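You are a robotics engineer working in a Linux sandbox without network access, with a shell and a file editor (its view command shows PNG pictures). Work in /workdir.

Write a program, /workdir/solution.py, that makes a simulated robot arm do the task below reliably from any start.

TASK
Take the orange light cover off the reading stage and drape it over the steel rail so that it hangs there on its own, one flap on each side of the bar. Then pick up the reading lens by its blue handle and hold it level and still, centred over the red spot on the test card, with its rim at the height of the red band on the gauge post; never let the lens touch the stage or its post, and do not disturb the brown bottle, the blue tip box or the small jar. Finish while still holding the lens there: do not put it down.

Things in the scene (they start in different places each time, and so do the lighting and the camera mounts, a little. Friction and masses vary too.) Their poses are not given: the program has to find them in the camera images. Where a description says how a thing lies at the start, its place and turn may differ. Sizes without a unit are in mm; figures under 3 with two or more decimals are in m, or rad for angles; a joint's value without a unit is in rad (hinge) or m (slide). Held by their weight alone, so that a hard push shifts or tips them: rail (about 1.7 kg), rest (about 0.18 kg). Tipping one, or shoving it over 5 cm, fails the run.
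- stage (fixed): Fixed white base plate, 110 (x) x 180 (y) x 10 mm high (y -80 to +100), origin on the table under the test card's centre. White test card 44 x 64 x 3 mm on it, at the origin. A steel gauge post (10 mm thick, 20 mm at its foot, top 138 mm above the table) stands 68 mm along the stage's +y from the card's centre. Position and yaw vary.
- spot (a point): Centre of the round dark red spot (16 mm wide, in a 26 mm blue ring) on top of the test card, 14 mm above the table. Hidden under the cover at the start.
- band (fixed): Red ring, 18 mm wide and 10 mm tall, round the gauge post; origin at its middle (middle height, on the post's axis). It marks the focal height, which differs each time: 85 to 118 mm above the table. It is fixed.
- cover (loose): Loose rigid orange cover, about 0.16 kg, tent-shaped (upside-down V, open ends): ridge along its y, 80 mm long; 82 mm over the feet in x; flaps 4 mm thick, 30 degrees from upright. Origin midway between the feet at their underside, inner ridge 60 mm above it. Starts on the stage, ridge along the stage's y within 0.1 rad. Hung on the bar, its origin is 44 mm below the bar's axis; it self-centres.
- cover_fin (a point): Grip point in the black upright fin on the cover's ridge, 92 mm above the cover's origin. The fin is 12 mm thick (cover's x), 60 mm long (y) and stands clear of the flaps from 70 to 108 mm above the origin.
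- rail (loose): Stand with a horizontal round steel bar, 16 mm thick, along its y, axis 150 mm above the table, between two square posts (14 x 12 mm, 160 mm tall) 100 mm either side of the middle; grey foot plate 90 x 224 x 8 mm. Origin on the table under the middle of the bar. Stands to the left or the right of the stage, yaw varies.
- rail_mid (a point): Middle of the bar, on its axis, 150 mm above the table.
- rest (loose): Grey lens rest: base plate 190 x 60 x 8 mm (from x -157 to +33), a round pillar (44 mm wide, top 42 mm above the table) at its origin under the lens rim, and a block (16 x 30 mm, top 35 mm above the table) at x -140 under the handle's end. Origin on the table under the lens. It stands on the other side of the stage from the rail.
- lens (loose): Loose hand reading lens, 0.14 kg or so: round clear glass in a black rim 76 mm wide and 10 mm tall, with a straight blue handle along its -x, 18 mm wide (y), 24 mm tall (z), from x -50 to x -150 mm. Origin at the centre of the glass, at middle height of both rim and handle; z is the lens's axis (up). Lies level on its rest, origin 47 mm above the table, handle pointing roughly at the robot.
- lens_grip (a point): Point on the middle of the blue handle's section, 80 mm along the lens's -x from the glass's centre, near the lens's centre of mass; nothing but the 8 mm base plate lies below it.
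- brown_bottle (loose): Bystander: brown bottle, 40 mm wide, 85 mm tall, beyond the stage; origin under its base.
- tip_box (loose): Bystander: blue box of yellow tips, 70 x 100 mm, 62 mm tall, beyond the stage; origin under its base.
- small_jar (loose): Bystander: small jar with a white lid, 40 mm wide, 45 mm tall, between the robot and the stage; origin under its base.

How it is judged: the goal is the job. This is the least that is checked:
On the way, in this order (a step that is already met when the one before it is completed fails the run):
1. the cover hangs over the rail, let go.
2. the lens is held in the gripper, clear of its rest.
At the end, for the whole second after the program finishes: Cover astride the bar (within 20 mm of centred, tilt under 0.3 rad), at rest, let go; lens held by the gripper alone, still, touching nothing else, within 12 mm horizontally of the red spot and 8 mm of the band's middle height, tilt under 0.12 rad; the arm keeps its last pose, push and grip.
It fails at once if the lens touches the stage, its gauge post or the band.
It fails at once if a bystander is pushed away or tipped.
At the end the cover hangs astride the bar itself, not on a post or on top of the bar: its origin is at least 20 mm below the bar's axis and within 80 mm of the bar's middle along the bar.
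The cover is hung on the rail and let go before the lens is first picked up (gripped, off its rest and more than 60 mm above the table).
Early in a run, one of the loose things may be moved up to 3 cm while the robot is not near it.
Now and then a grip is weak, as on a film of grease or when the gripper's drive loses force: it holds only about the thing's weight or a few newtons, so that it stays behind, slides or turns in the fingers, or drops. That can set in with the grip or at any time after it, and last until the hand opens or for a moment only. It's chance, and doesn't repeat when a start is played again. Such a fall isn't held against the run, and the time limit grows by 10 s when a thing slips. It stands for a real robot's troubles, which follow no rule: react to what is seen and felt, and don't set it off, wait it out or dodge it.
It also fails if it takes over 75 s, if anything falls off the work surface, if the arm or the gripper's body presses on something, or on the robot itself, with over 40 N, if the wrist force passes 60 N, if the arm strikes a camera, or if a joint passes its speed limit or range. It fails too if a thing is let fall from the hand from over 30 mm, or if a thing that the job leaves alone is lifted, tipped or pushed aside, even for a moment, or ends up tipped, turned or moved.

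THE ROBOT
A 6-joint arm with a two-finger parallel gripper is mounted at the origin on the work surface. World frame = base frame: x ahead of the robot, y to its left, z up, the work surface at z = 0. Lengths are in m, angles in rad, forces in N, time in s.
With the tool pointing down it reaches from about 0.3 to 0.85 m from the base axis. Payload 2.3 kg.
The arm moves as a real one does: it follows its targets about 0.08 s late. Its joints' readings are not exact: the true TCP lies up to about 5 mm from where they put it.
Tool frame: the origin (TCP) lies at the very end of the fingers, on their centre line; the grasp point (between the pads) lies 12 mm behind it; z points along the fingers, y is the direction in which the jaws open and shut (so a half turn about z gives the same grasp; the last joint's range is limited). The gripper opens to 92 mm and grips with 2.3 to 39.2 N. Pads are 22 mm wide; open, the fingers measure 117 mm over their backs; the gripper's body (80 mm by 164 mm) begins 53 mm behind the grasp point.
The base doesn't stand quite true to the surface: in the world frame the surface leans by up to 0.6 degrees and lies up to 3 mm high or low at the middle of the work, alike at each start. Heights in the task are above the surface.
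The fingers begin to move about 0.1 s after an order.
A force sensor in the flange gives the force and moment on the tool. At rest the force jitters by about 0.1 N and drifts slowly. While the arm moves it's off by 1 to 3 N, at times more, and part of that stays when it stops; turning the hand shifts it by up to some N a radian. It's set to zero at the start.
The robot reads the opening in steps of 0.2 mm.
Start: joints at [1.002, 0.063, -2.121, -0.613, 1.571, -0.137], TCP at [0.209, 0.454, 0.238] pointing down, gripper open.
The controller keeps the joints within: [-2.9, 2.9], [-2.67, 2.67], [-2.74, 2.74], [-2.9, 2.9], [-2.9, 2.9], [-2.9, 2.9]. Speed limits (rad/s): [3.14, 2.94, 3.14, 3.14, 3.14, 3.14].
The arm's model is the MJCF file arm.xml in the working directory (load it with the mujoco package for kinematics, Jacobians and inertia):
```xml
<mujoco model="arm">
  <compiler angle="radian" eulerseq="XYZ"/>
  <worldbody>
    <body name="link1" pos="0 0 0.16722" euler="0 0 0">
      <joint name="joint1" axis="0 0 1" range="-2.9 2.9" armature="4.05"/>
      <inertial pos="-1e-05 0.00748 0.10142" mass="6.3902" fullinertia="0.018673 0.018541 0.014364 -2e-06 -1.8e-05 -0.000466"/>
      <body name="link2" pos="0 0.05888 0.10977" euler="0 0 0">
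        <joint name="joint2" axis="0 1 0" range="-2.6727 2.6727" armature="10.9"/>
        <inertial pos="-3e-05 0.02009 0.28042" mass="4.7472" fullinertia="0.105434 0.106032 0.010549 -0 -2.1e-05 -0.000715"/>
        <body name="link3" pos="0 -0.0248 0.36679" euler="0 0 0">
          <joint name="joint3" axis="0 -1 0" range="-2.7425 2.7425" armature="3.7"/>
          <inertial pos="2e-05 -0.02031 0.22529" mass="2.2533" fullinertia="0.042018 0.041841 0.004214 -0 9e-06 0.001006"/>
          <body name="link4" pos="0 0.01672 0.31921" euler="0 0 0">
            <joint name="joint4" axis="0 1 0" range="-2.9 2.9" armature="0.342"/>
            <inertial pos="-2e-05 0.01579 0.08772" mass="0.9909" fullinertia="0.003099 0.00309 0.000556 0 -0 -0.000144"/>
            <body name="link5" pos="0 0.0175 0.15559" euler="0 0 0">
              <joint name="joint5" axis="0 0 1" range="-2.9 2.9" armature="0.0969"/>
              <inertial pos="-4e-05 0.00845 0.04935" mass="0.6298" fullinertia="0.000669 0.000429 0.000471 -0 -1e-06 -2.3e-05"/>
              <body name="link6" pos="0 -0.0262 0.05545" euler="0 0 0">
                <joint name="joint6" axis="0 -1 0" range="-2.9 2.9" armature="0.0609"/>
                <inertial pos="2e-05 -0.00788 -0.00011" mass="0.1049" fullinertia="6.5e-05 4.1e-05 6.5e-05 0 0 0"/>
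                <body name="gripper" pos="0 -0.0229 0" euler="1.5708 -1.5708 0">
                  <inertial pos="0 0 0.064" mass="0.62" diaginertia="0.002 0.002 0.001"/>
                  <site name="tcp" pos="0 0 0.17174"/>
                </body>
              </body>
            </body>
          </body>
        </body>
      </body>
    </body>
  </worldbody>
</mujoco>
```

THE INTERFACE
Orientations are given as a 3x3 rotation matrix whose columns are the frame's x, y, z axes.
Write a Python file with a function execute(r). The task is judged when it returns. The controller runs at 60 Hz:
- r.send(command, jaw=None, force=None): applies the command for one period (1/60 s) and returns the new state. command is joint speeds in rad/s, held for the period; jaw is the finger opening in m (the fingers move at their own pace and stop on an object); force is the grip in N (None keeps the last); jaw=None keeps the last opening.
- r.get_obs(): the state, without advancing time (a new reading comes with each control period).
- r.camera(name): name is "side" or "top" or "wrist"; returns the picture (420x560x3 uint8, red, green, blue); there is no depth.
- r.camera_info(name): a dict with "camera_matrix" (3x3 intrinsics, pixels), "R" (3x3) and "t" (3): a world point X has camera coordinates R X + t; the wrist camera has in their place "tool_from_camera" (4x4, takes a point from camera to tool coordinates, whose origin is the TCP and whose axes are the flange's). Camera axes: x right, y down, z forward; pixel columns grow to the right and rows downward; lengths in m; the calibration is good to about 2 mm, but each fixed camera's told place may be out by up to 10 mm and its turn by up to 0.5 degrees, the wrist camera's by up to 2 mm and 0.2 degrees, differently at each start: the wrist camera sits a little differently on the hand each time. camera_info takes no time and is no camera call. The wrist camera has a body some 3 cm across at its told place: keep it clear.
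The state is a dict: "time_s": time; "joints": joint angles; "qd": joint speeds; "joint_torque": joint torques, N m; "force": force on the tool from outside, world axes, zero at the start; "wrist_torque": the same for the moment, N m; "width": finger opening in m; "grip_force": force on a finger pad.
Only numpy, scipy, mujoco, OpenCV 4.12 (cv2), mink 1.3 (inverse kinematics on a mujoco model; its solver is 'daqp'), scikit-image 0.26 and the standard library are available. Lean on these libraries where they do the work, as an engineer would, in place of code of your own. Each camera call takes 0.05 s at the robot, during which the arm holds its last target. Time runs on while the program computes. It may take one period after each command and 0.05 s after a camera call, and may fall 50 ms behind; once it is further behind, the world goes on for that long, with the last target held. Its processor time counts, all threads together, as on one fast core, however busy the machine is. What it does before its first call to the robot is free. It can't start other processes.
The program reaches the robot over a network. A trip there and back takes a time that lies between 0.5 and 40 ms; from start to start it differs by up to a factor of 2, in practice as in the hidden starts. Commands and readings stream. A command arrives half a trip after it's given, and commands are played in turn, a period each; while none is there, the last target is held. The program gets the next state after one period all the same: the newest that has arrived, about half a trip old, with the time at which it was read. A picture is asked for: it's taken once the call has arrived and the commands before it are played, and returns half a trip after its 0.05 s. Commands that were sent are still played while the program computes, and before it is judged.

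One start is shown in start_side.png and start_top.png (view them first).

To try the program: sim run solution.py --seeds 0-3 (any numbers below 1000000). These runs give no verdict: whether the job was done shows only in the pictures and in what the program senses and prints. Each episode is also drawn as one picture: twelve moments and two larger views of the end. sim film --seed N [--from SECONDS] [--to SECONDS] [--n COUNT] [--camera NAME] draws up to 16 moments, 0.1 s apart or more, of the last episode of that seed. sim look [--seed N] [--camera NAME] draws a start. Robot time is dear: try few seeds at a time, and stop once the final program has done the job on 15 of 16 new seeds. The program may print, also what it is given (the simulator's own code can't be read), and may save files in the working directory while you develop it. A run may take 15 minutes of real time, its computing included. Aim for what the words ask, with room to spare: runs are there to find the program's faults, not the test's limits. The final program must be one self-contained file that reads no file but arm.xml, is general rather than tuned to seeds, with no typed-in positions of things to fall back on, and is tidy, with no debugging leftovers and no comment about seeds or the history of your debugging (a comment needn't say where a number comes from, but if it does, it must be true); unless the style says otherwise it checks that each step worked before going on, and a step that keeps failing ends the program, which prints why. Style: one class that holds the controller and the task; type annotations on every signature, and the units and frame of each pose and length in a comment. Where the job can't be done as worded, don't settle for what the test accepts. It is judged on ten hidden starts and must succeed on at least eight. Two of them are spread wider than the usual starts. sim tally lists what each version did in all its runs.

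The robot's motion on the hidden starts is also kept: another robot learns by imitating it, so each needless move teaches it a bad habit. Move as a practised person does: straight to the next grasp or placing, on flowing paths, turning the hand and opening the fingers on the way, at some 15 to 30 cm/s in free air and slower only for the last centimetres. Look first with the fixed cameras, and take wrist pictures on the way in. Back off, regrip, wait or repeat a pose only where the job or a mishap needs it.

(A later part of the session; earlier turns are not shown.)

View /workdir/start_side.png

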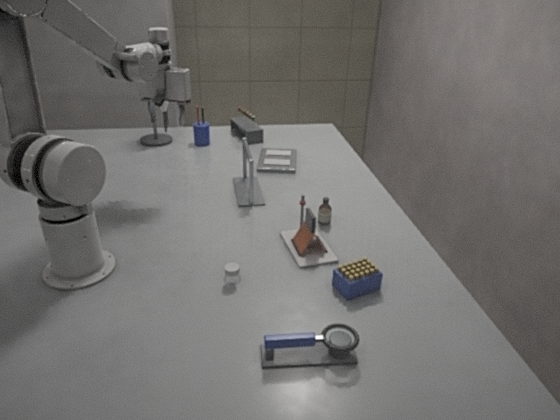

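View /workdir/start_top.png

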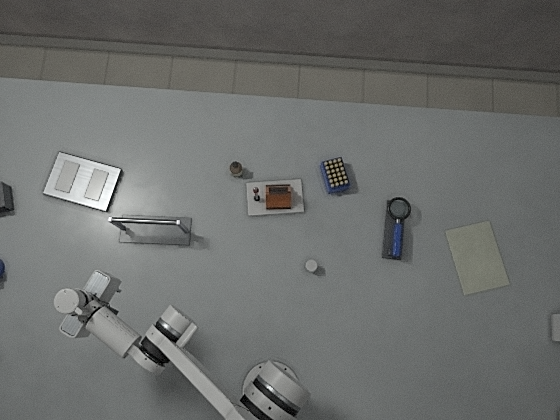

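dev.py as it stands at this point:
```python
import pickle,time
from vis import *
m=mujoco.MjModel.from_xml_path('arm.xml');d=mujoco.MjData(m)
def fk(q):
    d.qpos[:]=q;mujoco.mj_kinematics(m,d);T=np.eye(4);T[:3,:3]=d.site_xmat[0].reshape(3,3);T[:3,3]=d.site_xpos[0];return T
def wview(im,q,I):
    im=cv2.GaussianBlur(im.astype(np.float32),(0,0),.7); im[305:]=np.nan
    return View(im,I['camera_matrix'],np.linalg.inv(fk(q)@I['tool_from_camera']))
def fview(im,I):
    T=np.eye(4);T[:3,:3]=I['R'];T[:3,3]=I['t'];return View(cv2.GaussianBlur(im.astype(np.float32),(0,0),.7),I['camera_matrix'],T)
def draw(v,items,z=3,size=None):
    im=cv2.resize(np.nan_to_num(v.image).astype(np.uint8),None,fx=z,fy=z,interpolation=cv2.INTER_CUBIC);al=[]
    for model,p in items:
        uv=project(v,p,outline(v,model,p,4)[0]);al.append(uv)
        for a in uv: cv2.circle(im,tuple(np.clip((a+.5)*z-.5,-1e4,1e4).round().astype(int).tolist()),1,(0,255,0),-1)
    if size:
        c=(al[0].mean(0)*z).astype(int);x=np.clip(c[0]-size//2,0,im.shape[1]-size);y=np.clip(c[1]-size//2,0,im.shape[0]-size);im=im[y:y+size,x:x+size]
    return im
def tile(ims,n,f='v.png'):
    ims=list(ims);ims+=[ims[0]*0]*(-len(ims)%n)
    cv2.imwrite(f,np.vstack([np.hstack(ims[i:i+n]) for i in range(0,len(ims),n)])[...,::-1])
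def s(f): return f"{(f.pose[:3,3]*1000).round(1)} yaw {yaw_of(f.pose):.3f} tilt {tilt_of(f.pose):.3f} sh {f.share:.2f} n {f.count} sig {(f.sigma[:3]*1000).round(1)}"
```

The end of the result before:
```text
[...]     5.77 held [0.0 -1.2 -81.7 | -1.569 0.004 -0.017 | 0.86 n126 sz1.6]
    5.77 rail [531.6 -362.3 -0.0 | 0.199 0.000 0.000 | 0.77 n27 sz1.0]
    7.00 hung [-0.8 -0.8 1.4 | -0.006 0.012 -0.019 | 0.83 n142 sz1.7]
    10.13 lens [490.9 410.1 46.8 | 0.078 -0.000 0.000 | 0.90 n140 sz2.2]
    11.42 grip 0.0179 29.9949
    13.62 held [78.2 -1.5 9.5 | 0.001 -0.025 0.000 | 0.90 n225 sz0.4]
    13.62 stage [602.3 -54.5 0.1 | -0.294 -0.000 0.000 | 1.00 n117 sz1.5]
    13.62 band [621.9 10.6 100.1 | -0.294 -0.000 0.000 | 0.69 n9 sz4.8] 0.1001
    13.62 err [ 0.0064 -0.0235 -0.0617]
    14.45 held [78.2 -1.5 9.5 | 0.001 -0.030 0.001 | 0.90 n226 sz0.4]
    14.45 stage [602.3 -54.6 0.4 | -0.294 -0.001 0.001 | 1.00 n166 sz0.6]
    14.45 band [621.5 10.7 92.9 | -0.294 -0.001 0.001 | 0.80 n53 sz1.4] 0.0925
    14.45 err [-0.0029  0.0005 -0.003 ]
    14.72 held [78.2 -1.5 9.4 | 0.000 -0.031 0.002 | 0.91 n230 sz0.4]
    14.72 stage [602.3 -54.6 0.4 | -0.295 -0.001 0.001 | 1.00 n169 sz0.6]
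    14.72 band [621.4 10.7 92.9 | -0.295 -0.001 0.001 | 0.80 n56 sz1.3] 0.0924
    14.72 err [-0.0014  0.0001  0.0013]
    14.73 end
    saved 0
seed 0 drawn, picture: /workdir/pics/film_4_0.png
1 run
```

View /workdir/pics/film_4_0.png

```bash
cd /workdir; python -c "import matplotlib" ; cat > show.py <<'E'
import sys,pickle,numpy as np,cv2
from dev import tile,fk
R=pickle.load(open(f'd/run{sys.argv[1]}.pkl','rb'))
ims=[cv2.putText(p[2].copy(),'%.2f'%p[3]['time_s'],(5,410),0,.8,(255,255,0),2) for p in R['pics']]
t=np.array([o['time_s'] for o,_ in R['st']]);P=np.array([fk(o['joints'])[:3,3] for o,_ in R['st']])
def plot(x,ys,lo,hi,w=1120):
    im=np.full((420,w,3),255,np.uint8)
    for y,c in zip(ys,[(200,0,0),(0,150,0),(0,0,220),(0,0,0)]):
        cv2.polylines(im,[np.c_[(x-x.min())/np.ptp(x)*(w-1),419-(y-lo)/(hi-lo)*419].astype(np.int32)],False,c,1)
    return im
sp=np.r_[0,np.linalg.norm(np.diff(P,axis=0),axis=1)/np.maximum(np.diff(t),1e-3)]
a=plot(t,[sp,P[:,2],np.array([o['width'] for o,_ in R['st']]),np.array([o['grip_force']/100 for o,_ in R['st']])],0,.4)
b=plot(t,np.array([o['force'] for o,_ in R['st']]).T,-10,10)
c=plot(-P[:,1],[P[:,2]],0,.6,1120)
ims+=[ims[0]*0]*(len(ims)%2)
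for x in (a,b,c): ims+=[x[:,:560],x[:,560:]]
tile(ims,4)
E
python show.py 0
```

View /workdir/v.png

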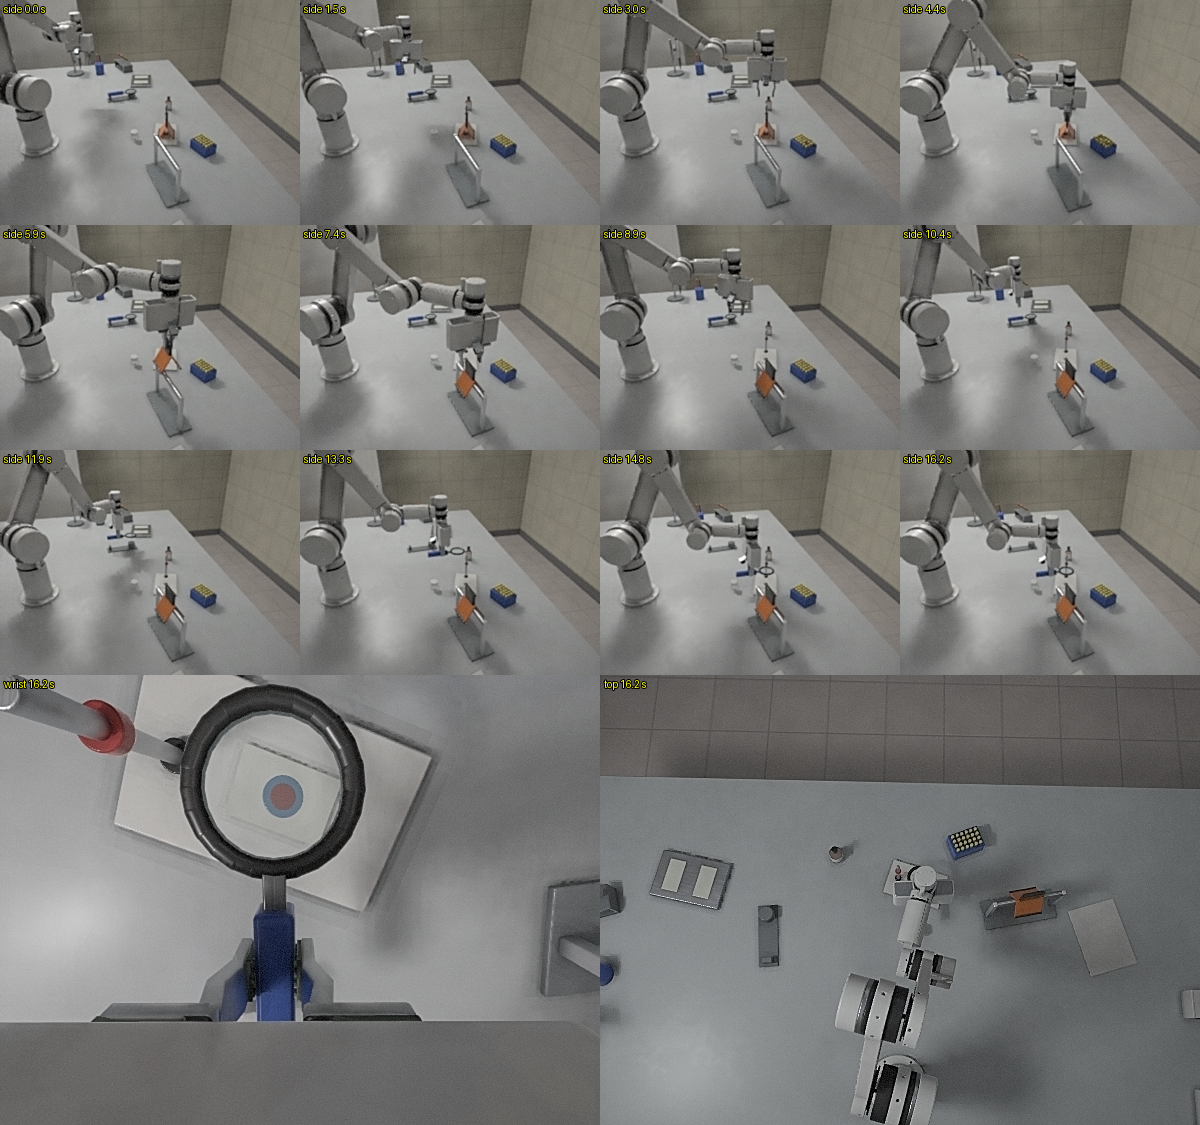

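```text
Traceback (most recent call last):
  File "<string>", line 1, in <module>
    import matplotlib
ModuleNotFoundError: No module named 'matplotlib'
```

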